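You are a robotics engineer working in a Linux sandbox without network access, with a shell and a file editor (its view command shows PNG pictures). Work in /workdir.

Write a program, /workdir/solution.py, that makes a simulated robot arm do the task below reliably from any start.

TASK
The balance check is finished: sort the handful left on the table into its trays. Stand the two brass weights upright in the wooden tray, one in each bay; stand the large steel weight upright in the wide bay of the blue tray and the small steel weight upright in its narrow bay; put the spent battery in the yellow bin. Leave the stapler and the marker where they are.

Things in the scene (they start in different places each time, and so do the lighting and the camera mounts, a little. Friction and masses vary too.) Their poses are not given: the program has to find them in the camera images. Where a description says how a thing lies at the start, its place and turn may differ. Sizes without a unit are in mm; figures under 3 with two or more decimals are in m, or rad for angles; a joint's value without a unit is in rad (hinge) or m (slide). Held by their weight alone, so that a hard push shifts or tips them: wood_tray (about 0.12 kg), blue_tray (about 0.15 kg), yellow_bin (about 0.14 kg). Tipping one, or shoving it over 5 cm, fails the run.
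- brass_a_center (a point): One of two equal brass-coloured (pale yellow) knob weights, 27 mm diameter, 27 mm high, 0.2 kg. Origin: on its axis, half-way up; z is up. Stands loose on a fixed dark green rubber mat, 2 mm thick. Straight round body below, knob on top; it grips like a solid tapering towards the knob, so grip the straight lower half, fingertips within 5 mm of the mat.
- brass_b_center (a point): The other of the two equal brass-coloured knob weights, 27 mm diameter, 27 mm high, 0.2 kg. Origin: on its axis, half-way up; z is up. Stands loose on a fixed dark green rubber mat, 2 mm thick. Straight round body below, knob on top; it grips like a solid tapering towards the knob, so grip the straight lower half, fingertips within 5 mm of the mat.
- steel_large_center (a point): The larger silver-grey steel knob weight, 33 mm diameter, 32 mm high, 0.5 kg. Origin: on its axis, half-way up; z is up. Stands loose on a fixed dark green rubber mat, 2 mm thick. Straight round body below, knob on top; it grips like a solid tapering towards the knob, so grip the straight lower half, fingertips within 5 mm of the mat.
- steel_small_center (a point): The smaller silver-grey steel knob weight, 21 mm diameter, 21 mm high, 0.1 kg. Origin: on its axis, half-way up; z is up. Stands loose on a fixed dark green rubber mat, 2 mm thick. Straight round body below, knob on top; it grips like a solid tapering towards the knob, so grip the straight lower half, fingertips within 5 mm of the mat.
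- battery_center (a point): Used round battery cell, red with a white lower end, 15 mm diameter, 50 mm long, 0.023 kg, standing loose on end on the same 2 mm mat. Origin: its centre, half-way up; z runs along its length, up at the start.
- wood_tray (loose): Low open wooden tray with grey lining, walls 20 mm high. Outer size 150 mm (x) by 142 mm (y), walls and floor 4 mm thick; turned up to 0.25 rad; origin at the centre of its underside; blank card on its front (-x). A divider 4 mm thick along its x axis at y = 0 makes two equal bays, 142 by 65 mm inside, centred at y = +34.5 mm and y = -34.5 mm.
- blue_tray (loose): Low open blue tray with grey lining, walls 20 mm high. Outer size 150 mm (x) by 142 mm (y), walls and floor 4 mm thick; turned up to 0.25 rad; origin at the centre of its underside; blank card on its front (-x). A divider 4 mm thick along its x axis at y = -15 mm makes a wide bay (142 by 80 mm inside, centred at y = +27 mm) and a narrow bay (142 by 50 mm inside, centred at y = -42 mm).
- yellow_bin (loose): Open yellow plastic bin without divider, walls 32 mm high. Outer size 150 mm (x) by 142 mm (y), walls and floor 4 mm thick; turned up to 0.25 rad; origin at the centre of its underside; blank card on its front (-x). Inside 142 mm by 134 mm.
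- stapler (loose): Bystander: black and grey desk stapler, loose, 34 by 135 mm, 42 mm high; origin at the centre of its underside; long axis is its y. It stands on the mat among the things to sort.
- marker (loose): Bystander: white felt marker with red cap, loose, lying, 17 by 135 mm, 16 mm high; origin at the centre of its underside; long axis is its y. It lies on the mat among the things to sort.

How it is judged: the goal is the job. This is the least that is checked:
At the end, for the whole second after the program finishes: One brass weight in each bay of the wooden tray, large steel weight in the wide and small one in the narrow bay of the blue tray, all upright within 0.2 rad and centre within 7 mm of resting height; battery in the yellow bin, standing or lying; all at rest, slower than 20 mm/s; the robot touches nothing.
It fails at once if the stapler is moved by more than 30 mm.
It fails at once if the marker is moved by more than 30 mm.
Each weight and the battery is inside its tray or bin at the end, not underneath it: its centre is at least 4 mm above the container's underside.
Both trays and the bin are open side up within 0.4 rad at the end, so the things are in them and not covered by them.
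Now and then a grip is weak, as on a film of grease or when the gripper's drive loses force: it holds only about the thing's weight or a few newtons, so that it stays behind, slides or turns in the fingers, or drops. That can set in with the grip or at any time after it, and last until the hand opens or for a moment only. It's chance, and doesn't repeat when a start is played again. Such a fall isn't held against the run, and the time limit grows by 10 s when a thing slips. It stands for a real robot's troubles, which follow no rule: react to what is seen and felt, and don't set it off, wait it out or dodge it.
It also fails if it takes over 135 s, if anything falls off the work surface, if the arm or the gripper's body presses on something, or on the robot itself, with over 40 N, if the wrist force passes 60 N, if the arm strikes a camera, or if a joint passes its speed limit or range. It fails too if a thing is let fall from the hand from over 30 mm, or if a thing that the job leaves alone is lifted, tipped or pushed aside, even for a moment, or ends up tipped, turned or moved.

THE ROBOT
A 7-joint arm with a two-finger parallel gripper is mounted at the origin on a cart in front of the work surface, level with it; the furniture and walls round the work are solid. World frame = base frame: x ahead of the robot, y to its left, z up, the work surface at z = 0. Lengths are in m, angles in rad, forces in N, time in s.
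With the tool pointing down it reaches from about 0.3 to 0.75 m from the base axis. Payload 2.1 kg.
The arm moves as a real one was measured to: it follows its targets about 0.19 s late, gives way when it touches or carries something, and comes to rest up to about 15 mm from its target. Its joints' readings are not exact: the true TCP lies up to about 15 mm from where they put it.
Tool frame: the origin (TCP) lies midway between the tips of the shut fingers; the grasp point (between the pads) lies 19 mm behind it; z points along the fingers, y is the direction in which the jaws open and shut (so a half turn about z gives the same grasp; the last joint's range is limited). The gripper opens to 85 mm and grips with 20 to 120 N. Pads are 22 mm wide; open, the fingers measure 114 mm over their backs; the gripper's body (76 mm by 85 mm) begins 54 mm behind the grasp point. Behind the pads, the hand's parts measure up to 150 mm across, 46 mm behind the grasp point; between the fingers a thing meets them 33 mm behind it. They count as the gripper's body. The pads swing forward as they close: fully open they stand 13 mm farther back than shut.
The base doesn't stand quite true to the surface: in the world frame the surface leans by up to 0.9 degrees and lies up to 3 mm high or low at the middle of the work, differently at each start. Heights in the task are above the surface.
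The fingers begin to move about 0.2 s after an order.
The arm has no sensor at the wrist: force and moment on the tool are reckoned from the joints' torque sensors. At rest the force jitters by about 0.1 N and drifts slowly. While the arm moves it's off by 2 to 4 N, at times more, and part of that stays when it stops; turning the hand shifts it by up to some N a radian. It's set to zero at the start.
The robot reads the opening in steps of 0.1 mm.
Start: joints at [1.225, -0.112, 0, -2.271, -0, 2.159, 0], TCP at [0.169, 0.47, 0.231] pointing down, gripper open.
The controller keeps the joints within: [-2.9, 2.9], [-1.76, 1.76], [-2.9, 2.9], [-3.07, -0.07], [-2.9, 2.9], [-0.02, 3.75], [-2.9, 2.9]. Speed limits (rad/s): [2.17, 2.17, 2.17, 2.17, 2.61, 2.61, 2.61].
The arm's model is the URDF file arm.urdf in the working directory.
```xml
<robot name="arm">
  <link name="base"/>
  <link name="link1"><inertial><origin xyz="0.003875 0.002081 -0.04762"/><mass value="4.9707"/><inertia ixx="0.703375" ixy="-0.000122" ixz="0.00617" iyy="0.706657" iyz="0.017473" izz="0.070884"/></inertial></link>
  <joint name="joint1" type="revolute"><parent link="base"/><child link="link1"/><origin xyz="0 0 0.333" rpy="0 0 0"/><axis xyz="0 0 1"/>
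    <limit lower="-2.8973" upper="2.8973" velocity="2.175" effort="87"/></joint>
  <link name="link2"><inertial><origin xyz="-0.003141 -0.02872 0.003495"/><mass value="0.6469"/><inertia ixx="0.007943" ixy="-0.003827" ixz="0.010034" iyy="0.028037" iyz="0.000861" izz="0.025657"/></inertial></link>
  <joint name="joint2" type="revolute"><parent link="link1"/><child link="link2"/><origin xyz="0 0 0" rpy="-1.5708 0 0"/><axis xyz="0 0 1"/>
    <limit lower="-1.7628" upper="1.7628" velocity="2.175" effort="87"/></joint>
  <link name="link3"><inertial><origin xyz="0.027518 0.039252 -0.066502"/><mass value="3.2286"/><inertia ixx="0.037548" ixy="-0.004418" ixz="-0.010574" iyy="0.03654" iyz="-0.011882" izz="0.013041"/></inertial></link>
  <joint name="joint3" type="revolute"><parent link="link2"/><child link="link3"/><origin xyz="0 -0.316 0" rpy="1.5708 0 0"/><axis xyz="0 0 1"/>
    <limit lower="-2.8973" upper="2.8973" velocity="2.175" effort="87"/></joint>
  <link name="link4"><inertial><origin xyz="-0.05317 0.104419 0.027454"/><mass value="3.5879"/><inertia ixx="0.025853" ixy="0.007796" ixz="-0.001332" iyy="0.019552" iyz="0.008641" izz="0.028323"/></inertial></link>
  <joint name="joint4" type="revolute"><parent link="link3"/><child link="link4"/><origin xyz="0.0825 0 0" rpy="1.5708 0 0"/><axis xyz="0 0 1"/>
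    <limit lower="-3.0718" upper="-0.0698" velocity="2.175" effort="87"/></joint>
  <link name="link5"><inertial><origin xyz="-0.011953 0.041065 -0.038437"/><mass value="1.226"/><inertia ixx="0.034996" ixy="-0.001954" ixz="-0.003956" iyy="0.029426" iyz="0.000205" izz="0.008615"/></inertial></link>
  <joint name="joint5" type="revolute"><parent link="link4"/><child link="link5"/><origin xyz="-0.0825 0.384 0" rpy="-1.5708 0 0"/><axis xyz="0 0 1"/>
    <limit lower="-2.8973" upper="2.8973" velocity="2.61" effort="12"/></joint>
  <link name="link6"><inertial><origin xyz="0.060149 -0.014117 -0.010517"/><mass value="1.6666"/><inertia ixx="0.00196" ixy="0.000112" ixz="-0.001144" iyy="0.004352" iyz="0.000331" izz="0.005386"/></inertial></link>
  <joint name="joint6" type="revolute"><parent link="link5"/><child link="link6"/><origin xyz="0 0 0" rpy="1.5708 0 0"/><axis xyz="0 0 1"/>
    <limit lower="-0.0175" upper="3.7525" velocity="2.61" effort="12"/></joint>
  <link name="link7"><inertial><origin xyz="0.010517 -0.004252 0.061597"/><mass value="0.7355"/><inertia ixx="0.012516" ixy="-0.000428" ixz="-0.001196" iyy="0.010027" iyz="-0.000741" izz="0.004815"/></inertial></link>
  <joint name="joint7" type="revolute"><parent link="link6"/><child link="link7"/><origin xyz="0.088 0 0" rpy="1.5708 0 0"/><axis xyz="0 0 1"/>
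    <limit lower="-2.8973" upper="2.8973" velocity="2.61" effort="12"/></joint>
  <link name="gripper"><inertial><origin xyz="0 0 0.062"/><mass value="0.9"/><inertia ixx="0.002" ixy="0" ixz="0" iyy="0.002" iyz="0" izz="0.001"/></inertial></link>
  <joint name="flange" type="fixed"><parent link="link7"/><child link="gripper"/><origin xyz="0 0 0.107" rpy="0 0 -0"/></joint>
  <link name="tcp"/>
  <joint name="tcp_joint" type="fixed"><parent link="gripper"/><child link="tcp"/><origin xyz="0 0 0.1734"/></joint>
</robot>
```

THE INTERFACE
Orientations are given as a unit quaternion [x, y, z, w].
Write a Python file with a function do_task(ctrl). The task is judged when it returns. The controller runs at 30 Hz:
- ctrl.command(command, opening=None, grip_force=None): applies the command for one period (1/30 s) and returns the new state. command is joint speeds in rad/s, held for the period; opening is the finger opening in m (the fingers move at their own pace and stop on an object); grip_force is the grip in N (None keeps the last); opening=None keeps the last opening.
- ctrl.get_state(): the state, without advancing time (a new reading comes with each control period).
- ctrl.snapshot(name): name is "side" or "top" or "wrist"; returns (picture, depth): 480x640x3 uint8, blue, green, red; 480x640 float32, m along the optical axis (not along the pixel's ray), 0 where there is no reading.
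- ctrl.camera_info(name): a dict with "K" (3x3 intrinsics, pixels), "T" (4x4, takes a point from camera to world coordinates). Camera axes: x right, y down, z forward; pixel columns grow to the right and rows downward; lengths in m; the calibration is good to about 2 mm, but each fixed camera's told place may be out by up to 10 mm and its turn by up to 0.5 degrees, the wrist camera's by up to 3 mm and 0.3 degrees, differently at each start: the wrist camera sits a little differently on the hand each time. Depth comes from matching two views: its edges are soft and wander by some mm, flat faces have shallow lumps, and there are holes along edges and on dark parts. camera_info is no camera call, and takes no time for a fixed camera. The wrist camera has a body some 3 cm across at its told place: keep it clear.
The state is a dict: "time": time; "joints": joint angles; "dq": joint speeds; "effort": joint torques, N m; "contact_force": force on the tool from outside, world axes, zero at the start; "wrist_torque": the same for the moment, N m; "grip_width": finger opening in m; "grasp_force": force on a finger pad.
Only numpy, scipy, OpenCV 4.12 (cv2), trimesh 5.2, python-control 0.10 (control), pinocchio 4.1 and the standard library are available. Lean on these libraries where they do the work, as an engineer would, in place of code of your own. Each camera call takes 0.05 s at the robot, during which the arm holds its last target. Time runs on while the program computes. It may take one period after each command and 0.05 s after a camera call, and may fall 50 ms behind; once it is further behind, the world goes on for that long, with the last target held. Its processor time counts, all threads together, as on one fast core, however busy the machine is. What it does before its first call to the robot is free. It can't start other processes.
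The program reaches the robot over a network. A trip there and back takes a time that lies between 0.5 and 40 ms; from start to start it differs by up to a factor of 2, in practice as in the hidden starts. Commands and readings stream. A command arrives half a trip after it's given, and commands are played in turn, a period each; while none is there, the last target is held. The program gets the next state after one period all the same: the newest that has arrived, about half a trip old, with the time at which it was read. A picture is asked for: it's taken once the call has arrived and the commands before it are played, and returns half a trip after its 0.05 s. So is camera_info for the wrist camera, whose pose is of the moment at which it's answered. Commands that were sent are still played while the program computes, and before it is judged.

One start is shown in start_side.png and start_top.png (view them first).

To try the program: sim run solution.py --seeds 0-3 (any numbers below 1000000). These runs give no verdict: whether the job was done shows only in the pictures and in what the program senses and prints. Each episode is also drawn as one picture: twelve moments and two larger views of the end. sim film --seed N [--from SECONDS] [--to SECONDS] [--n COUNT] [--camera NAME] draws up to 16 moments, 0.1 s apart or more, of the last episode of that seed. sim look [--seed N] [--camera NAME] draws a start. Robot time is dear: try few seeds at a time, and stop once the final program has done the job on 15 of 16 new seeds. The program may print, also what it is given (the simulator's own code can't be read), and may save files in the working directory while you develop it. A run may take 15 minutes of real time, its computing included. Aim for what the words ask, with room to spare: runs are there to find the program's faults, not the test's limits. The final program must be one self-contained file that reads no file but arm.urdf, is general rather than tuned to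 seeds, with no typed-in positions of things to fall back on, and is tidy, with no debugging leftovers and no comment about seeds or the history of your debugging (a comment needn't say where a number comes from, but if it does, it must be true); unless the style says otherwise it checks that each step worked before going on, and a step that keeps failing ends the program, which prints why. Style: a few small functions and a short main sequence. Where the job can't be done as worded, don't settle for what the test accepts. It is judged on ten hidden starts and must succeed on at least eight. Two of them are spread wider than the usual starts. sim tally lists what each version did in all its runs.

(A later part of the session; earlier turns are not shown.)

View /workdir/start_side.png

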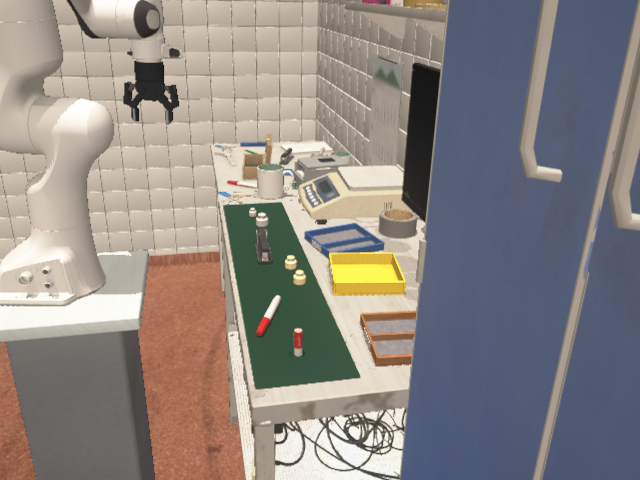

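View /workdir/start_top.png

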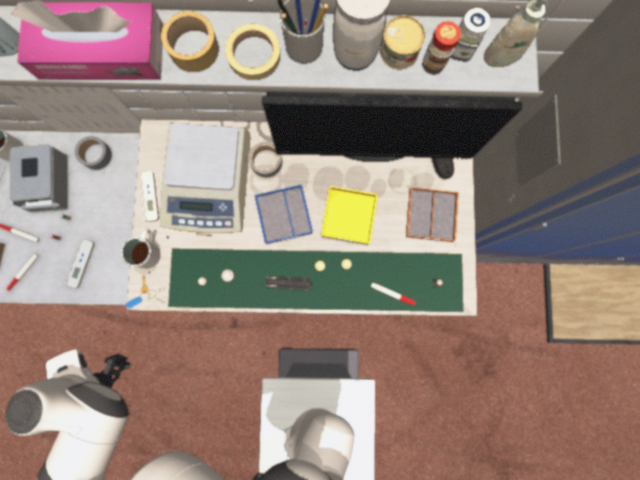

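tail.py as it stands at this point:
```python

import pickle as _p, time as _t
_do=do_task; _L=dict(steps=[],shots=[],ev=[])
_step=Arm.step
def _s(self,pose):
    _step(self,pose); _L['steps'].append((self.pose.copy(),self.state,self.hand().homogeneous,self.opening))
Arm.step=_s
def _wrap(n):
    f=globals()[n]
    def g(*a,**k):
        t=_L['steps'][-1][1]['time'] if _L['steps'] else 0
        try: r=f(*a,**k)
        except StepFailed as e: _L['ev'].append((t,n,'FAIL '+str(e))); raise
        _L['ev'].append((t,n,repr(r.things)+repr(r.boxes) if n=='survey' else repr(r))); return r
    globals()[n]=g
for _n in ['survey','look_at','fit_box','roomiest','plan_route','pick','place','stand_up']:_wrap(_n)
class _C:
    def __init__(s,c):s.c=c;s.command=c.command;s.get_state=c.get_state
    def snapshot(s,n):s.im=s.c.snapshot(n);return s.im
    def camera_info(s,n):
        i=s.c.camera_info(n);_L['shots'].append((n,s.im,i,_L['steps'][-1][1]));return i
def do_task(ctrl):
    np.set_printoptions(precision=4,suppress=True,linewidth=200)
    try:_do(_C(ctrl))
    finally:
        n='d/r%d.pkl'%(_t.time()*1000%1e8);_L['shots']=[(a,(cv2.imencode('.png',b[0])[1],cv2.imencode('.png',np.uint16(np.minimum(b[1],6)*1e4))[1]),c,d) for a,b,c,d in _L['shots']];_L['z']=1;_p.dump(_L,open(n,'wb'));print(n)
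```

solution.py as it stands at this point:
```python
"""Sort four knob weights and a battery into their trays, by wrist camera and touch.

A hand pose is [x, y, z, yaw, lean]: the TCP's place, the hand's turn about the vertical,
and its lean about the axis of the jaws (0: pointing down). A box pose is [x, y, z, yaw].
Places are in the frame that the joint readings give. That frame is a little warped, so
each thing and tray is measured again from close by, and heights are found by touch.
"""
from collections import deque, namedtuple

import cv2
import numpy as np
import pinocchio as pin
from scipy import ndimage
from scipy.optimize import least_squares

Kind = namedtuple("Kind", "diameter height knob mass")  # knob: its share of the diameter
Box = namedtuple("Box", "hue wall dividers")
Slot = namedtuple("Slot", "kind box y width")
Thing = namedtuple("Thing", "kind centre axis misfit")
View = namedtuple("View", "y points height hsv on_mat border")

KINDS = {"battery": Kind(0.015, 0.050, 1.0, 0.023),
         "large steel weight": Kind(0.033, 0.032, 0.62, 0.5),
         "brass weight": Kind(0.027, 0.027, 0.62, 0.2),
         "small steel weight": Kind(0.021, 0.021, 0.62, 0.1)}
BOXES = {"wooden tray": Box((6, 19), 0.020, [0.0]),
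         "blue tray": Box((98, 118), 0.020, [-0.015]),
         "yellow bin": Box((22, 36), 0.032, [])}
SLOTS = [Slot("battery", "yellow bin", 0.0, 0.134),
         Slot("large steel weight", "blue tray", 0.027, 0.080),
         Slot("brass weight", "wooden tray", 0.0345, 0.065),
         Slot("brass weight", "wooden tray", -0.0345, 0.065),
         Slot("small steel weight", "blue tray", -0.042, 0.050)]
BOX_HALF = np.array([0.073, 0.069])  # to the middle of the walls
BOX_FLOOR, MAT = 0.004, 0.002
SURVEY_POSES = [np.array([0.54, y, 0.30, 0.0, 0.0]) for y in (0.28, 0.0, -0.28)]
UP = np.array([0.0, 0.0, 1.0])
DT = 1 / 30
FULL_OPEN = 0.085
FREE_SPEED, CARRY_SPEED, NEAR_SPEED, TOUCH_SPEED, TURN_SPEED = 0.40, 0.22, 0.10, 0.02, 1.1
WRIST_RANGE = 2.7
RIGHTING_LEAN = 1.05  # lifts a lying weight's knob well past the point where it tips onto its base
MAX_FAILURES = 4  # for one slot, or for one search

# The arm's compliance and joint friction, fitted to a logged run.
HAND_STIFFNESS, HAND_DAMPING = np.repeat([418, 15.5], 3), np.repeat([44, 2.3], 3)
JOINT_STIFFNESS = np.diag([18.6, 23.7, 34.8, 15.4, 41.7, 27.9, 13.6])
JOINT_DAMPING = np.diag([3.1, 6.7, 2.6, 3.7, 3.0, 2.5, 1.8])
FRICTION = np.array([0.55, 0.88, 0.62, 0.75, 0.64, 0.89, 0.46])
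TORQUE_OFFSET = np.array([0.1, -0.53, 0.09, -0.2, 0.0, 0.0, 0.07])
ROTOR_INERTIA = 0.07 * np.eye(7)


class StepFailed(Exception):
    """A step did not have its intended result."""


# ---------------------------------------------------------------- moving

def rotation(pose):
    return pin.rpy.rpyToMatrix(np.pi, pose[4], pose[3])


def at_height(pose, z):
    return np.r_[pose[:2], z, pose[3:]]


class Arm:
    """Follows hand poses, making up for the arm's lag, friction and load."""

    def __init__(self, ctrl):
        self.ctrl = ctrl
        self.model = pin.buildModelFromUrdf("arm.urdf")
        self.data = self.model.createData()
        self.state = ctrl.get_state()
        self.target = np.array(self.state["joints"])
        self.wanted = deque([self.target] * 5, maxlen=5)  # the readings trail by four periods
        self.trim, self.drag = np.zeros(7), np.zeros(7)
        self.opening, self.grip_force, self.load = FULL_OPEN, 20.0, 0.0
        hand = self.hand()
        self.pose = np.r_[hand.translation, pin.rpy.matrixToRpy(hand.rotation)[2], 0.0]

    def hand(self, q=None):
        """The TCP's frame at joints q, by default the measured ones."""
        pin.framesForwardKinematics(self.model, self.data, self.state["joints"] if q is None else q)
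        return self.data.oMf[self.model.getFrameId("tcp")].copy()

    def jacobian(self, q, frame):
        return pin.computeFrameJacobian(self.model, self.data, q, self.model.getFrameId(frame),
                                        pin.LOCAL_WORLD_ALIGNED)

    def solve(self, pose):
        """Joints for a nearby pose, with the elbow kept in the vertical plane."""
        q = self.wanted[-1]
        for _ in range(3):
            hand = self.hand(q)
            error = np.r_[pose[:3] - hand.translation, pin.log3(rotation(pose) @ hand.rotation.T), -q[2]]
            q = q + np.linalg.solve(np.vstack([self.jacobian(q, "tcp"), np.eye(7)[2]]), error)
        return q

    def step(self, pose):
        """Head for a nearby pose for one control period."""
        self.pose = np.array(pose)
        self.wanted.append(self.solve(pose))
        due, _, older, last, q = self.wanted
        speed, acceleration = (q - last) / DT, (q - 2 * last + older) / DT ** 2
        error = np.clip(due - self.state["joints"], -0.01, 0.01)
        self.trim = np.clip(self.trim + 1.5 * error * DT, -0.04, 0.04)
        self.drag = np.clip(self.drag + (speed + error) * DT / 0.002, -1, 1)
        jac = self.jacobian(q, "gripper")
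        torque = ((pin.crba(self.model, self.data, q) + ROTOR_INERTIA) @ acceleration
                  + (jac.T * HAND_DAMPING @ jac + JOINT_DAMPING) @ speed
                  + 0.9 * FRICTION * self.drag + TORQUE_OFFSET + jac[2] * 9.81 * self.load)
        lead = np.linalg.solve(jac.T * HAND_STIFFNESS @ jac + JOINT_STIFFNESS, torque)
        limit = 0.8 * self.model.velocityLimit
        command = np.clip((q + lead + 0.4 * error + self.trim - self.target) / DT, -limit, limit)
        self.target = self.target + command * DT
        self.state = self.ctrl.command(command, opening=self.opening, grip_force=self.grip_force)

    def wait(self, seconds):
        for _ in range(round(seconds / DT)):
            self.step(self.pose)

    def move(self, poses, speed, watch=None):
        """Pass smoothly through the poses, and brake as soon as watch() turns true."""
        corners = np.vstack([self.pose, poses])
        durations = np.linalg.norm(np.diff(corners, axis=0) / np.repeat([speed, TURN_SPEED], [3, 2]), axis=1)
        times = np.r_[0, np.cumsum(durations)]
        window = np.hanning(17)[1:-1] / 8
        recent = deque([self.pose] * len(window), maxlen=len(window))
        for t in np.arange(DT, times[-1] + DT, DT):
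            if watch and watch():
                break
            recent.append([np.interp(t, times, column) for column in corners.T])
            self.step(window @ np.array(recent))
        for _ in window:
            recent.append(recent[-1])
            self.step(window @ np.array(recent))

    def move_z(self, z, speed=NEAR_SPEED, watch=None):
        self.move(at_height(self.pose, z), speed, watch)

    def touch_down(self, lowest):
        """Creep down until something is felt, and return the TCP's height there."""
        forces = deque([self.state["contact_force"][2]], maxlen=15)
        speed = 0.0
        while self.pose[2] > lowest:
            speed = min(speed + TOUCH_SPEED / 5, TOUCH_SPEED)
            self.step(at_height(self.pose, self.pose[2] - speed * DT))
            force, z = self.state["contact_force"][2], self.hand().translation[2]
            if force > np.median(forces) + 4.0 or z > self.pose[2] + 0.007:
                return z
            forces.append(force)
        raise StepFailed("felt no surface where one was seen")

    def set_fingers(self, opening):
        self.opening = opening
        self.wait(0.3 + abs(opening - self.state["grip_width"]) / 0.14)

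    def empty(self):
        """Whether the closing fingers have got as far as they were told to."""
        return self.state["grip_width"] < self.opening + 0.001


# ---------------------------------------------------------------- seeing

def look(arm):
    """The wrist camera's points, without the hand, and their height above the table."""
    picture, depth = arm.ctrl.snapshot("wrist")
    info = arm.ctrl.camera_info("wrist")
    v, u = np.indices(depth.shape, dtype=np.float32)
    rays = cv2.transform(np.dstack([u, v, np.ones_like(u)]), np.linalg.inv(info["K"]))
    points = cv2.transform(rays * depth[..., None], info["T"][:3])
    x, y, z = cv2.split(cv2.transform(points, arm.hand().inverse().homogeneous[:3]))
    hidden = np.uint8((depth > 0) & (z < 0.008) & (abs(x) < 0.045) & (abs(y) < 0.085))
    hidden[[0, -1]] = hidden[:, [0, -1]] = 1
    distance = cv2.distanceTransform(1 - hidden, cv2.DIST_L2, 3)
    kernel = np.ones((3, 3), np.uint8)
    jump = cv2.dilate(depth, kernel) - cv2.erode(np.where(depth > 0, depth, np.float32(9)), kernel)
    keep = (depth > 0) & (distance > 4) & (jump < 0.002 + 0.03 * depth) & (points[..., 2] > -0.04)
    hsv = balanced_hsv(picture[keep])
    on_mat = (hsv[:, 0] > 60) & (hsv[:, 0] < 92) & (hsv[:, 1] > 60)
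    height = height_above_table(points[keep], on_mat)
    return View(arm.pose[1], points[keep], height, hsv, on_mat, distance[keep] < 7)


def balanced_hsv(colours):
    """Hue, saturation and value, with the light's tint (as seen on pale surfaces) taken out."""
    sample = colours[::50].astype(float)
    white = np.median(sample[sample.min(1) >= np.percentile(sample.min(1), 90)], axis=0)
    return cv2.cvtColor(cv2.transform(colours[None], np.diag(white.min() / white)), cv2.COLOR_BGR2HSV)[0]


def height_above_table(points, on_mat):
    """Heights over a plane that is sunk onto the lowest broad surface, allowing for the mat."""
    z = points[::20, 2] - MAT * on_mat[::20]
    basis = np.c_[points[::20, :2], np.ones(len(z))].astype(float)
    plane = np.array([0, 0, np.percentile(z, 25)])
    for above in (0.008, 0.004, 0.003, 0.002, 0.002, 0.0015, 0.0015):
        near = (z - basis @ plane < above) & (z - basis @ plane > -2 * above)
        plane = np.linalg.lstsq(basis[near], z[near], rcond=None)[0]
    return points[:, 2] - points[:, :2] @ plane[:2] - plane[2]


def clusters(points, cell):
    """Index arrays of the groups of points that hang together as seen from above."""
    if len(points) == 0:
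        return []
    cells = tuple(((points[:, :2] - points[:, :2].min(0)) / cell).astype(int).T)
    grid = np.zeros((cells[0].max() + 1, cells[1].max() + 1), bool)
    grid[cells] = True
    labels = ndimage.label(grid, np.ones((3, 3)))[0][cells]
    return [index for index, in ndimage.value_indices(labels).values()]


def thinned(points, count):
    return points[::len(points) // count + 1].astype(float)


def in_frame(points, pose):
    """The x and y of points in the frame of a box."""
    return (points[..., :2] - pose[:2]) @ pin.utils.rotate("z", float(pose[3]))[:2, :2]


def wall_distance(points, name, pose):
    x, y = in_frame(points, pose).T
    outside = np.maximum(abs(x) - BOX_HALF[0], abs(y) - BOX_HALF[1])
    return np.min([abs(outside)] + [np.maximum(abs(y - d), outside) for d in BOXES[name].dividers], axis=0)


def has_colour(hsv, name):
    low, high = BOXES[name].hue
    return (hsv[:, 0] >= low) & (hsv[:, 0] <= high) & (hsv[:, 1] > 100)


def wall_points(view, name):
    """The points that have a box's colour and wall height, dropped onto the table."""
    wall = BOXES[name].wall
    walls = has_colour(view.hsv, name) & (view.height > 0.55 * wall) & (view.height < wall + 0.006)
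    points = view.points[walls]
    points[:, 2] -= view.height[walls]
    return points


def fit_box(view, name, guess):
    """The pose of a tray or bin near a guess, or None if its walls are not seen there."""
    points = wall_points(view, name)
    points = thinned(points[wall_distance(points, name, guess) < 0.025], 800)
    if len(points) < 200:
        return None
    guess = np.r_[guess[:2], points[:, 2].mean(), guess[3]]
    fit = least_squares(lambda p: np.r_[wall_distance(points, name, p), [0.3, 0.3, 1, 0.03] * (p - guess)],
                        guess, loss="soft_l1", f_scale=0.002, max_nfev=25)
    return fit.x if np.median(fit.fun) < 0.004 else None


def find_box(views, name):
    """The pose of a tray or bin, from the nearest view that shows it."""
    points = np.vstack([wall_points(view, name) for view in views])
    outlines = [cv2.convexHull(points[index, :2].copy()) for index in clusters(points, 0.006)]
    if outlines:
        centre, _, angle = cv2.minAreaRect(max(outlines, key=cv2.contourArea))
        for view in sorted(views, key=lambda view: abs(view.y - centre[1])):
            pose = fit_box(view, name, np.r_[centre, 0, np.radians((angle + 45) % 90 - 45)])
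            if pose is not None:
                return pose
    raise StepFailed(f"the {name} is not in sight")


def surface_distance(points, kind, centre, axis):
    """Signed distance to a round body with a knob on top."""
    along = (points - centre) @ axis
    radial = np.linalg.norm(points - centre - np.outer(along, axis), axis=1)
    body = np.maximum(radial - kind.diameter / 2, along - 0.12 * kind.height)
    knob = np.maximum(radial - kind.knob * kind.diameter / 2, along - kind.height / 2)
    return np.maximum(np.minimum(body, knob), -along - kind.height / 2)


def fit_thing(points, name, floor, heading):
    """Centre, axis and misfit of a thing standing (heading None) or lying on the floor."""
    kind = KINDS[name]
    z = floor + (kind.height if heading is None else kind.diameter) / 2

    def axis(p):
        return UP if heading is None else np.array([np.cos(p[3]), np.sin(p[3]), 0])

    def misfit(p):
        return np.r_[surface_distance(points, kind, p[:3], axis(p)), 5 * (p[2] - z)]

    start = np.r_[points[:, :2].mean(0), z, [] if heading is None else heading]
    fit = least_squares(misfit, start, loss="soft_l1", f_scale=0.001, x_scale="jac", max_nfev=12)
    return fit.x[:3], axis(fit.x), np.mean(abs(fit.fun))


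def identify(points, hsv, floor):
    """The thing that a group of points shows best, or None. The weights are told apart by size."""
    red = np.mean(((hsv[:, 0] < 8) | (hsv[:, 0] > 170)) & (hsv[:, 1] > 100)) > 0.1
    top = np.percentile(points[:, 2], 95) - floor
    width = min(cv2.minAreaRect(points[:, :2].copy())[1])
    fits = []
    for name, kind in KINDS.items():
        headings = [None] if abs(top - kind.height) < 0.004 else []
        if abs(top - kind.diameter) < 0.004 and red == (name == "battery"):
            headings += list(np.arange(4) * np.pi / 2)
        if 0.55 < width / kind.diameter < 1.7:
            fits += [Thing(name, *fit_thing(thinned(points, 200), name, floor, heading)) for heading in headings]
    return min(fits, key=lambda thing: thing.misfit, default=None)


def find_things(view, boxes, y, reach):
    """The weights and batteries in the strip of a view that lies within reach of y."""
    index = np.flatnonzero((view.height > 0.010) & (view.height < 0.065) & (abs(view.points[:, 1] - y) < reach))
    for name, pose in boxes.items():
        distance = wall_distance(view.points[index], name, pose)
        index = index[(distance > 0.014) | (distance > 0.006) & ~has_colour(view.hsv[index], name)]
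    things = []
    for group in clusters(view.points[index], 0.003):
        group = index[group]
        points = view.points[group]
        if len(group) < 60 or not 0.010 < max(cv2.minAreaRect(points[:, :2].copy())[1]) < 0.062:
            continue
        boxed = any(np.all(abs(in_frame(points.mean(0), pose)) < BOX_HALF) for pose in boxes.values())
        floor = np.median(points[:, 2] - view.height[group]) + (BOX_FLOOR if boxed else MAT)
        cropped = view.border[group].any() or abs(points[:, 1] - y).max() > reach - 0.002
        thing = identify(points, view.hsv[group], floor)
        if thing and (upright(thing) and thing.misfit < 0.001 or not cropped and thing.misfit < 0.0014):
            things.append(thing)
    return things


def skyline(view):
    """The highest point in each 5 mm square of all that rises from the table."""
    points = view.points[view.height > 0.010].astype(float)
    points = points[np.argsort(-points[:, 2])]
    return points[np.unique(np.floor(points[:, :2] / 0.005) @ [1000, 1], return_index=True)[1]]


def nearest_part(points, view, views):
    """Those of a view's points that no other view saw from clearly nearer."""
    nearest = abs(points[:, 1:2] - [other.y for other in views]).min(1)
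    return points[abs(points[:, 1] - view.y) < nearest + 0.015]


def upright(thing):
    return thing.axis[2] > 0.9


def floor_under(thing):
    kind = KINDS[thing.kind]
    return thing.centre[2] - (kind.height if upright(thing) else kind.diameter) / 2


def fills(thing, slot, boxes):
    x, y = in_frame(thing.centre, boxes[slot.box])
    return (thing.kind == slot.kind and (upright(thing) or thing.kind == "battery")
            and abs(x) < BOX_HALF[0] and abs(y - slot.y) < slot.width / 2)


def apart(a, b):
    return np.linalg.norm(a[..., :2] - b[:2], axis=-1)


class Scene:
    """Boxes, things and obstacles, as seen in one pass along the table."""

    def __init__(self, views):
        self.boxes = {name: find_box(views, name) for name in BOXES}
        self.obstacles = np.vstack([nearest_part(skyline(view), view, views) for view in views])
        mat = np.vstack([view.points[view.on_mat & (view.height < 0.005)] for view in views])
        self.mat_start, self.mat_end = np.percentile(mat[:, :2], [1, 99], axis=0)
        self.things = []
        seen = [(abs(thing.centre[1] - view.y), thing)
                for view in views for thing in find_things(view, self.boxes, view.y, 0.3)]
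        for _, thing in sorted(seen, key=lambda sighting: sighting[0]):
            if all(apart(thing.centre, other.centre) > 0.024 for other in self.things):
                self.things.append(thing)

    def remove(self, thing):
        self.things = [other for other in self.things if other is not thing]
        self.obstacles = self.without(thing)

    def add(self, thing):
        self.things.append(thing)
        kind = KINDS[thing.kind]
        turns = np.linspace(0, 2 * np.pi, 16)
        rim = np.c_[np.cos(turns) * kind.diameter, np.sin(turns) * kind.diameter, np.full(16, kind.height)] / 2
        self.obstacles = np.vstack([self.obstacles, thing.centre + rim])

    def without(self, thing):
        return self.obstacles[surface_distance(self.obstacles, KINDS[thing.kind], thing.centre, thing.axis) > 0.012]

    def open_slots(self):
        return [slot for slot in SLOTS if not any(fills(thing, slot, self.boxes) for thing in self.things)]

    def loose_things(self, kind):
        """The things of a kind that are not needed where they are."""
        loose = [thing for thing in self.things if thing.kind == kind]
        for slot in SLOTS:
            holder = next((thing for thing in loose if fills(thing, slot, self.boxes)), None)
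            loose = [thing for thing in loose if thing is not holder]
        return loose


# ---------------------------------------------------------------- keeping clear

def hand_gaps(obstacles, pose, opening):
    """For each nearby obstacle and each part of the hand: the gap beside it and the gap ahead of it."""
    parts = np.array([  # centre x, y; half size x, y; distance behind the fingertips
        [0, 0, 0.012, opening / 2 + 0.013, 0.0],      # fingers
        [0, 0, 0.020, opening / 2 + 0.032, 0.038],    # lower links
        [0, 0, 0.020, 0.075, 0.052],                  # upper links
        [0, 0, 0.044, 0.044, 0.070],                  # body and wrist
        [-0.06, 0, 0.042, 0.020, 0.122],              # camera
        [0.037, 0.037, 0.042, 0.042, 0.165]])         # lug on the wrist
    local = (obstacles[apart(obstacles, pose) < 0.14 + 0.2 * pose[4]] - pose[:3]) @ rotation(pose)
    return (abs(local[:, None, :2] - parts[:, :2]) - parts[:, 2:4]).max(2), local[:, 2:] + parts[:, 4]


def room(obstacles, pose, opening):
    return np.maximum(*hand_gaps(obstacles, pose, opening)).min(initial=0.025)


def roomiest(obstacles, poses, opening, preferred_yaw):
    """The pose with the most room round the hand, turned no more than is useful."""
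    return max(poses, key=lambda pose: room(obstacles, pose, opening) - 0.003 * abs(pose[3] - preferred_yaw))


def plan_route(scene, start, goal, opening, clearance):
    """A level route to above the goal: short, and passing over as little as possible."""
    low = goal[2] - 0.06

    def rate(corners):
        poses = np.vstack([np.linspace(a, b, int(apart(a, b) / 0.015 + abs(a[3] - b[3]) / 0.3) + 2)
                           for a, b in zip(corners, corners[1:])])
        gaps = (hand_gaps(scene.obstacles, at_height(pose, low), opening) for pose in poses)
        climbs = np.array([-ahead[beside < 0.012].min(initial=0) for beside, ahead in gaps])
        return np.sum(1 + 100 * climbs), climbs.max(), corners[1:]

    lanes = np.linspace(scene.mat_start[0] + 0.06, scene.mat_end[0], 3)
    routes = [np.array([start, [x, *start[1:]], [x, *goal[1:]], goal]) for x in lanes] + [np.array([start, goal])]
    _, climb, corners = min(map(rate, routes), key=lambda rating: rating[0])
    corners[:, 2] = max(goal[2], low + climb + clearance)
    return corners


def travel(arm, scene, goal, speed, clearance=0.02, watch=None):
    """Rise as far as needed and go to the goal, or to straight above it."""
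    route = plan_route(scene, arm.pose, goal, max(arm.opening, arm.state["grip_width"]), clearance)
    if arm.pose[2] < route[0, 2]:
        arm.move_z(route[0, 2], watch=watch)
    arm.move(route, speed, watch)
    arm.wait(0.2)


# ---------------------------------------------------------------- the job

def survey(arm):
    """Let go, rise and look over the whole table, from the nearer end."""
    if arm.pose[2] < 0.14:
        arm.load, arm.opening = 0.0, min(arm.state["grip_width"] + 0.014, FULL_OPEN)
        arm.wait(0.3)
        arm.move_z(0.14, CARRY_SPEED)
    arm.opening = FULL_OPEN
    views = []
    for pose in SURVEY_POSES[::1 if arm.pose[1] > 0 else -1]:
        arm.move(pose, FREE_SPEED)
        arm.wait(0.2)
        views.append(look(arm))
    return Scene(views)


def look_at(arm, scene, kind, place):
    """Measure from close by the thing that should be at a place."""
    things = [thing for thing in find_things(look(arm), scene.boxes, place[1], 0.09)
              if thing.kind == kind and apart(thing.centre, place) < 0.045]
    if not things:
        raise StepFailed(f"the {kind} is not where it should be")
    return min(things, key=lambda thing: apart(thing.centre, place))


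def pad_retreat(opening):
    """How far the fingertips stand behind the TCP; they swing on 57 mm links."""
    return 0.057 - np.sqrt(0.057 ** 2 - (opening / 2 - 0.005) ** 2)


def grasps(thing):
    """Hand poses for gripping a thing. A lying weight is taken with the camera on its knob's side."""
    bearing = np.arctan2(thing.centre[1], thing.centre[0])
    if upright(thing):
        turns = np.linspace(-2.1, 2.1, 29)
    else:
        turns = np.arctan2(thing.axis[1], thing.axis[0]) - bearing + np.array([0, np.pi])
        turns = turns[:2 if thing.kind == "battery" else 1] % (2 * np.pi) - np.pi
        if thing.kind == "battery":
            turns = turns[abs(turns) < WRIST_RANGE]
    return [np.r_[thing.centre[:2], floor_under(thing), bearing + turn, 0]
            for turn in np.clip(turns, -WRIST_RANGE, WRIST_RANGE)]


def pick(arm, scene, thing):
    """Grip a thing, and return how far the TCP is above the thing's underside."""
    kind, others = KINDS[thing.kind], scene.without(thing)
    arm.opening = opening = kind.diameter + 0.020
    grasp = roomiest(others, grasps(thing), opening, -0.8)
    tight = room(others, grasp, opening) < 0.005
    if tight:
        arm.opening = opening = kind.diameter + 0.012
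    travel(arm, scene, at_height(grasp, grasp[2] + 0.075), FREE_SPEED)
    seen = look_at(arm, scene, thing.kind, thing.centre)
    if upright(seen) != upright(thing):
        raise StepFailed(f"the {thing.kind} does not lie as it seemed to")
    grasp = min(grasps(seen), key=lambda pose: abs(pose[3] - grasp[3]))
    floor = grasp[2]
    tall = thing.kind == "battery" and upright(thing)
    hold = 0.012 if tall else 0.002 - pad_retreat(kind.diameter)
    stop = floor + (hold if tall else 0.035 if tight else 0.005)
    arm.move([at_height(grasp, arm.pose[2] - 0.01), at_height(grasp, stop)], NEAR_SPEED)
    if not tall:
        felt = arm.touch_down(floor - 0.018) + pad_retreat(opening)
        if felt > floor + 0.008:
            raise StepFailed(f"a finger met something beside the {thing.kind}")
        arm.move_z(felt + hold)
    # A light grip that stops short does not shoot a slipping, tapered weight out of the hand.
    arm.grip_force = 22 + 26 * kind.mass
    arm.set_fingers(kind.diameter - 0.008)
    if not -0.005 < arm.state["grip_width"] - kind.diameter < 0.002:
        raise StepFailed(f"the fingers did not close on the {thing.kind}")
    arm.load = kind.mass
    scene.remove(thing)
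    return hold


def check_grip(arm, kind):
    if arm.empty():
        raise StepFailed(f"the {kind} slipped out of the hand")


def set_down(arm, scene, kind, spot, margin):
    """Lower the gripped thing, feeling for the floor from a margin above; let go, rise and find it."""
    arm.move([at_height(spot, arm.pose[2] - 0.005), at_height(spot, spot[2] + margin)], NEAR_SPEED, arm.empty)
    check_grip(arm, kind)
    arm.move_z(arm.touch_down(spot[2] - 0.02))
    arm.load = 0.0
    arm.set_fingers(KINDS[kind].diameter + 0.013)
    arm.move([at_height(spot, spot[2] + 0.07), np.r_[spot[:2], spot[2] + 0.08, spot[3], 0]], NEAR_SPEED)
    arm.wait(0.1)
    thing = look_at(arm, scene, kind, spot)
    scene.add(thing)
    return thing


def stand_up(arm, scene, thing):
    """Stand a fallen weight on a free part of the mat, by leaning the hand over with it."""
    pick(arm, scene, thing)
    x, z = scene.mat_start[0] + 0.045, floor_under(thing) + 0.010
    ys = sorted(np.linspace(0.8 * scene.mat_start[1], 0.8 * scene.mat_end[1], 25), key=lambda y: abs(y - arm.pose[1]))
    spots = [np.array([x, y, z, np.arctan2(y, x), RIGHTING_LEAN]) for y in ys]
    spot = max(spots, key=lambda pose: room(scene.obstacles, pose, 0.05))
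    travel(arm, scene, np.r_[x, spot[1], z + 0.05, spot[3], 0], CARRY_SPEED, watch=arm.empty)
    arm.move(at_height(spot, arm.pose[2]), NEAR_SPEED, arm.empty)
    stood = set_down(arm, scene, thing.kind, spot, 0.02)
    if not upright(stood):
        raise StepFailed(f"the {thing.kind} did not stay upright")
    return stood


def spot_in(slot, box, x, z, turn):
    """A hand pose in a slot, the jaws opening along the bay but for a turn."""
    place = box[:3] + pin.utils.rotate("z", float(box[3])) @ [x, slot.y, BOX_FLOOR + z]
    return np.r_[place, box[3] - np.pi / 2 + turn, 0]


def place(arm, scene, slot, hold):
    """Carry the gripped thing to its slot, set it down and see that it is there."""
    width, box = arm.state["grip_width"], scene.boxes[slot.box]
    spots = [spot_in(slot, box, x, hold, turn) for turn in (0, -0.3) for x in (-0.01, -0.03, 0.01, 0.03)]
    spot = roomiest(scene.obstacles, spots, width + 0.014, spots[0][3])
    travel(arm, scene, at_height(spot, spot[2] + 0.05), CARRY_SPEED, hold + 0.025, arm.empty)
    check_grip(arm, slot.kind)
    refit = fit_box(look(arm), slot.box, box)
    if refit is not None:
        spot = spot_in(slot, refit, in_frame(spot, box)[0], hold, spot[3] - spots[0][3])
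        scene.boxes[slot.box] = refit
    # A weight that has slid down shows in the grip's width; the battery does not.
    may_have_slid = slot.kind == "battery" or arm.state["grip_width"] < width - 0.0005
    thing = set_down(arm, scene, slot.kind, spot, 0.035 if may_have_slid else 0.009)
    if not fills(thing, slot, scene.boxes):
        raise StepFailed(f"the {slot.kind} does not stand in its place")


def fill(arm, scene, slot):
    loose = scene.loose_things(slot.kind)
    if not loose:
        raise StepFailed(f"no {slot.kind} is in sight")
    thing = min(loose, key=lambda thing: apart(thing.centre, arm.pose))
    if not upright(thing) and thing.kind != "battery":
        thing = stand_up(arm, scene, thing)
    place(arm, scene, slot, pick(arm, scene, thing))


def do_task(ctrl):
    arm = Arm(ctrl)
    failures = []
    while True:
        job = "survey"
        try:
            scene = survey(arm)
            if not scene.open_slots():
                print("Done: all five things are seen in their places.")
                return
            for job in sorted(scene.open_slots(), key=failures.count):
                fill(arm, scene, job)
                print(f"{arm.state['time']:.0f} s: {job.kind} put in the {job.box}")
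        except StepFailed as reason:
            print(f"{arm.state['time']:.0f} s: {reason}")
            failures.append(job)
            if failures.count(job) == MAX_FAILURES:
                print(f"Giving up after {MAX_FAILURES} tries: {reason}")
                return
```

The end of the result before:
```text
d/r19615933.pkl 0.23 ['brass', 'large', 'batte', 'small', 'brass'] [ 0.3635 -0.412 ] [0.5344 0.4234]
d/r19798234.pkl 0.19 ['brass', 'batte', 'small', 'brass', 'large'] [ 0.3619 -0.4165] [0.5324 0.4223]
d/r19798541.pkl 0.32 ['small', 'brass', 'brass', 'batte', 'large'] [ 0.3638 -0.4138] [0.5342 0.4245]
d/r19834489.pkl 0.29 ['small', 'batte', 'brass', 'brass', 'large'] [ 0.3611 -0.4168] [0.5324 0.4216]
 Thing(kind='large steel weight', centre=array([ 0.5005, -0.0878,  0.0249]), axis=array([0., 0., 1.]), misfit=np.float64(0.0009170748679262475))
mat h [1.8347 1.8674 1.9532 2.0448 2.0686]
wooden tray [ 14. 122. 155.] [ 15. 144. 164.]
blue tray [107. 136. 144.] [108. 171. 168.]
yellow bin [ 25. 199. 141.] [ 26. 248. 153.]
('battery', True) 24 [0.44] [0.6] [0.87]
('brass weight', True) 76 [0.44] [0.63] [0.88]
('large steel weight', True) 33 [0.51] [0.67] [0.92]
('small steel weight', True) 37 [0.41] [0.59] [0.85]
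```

```bash
cd /workdir; sed -i 's/(hsv\[:, 0\] <= high) & (hsv\[:, 1\] > 100)/(hsv[:, 0] <= high) \& (hsv[:, 1] > 90)/' solution.py
cat > tip.py <<'E'

_main=do_task
_A=Arm
def do_task(ctrl):
    global Arm
    arm=_A(ctrl); Arm=lambda c:arm
    rng=np.random.default_rng(int(abs(ctrl.camera_info('top')['T'][0,3])*1e6))
    scene=survey(arm)
    name=WHICH[int(rng.integers(len(WHICH)))]
    for name in ([name] if ONE else WHICH):
        thing=scene.loose_things(name)[0]
        hold=pick(arm,scene,thing)
        z=floor_under(thing)+.010
        spots=[np.array([x,y,z,np.arctan2(y,x)+t,1.05]) for x in (.40,.43) for y in np.linspace(-.3,.3,25) for t in [rng.choice([-1,1])*rng.uniform(.3,.9)]]
        spot=max(spots,key=lambda p:room(scene.obstacles,p,.05)+rng.uniform(0,.001))
        travel(arm,scene,np.r_[spot[:2],z+.06,spot[3],0],CARRY_SPEED)
        arm.move(at_height(spot,arm.pose[2]),NEAR_SPEED)
        try:print('laid',set_down(arm,scene,name,spot,.02))
        except StepFailed as e:print('setup',e);scene=survey(arm)
    print('setup done',arm.state['time'])
    global SLOTS
    SLOTS=[s for s in SLOTS if s.kind in WHICH]
    _main(ctrl)
E
cat solution.py tail.py > dev.py; sim run dev.py --seeds 1,5,6
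(cat solution.py; echo 'WHICH=["battery","small steel weight","large steel weight"];ONE=False'; cat tip.py tail.py | sed 's/^_step=Arm.step/_step=_A.step/; s/^Arm.step=_s/_A.step=_s/; s/s.c=c;/s.c=c;s.im=None;/; s/i=s.c.camera_info(n);_L/i=s.c.camera_info(n);n=="wrist" and _L/') > dev2.py; sim run dev2.py --seeds 7
```

```text
seed 1: ran (90.24 s, 2.06 s of it while the program computed)
  peaks (forces smoothed over 0.04 s; joint_speed as a share of its limit): {'wrist_N': 7.53, 'joint_speed': 0.47}
  printed:
    21 s: battery put in the yellow bin
    27 s: the large steel weight slipped out of the hand
    45 s: brass weight put in the wooden tray
    57 s: brass weight put in the wooden tray
    70 s: small steel weight put in the blue tray
    82 s: large steel weight put in the blue tray
    Done: all five things are seen in their places.
    d/r20200774.pkl
seed 5: ran (83.02 s, 1.51 s of it while the program computed)
  peaks (forces smoothed over 0.04 s; joint_speed as a share of its limit): {'wrist_N': 10.17, 'joint_speed': 0.67}
  printed:
    18 s: battery put in the yellow bin
    31 s: large steel weight put in the blue tray
    46 s: brass weight put in the wooden tray
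    60 s: brass weight put in the wooden tray
    75 s: small steel weight put in the blue tray
    Done: all five things are seen in their places.
    d/r20180281.pkl
seed 6: ran (78.94 s, 1.68 s of it while the program computed)
  peaks (forces smoothed over 0.04 s; joint_speed as a share of its limit): {'wrist_N': 9.51, 'joint_speed': 0.53}
  printed:
    19 s: battery put in the yellow bin
    32 s: large steel weight put in the blue tray
    45 s: brass weight put in the wooden tray
    58 s: brass weight put in the wooden tray
    71 s: small steel weight put in the blue tray
    Done: all five things are seen in their places.
    d/r20176446.pkl
seed 1 drawn, picture: /workdir/pics/film_11_1.png
seed 5 drawn, picture: /workdir/pics/film_11_5.png
seed 6 drawn, picture: /workdir/pics/film_11_6.png
3 run
seed 7: stopped at 145.01 s: out of time (145.01 s, 1.72 s of it while the program computed)
  peaks (forces smoothed over 0.04 s; joint_speed as a share of its limit): {'wrist_N': 9.9, 'joint_speed': 0.61}
  printed:
    laid Thing(kind='battery', centre=array([ 0.4455, -0.1326,  0.0138]), axis=array([ 0.6515, -0.7586,  0.    ]), misfit=np.float64(0.0005471355233664358))
    laid Thing(kind='small steel weight', centre=array([ 0.4398, -0.1684,  0.0175]), axis=array([-0.032 , -0.9995,  0.    ]), misfit=np.float64(0.0009013193214996866))
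    laid Thing(kind='large steel weight', centre=array([0.4145, 0.2013, 0.0277]), axis=array([0.4324, 0.9017, 0.    ]), misfit=np.float64(0.001386772770058121))
    setup done 49.2417
    70 s: battery put in the yellow bin
    80 s: the fingers did not close on the large steel weight
    115 s: small steel weight put in the blue tray
    123 s: the fingers did not close on the large steel weight
    139 s: the fingers did not close on the large steel weight
    d/r20535188.pkl
seed 7 drawn, picture: /workdir/pics/film_12_7.png
1 run
```

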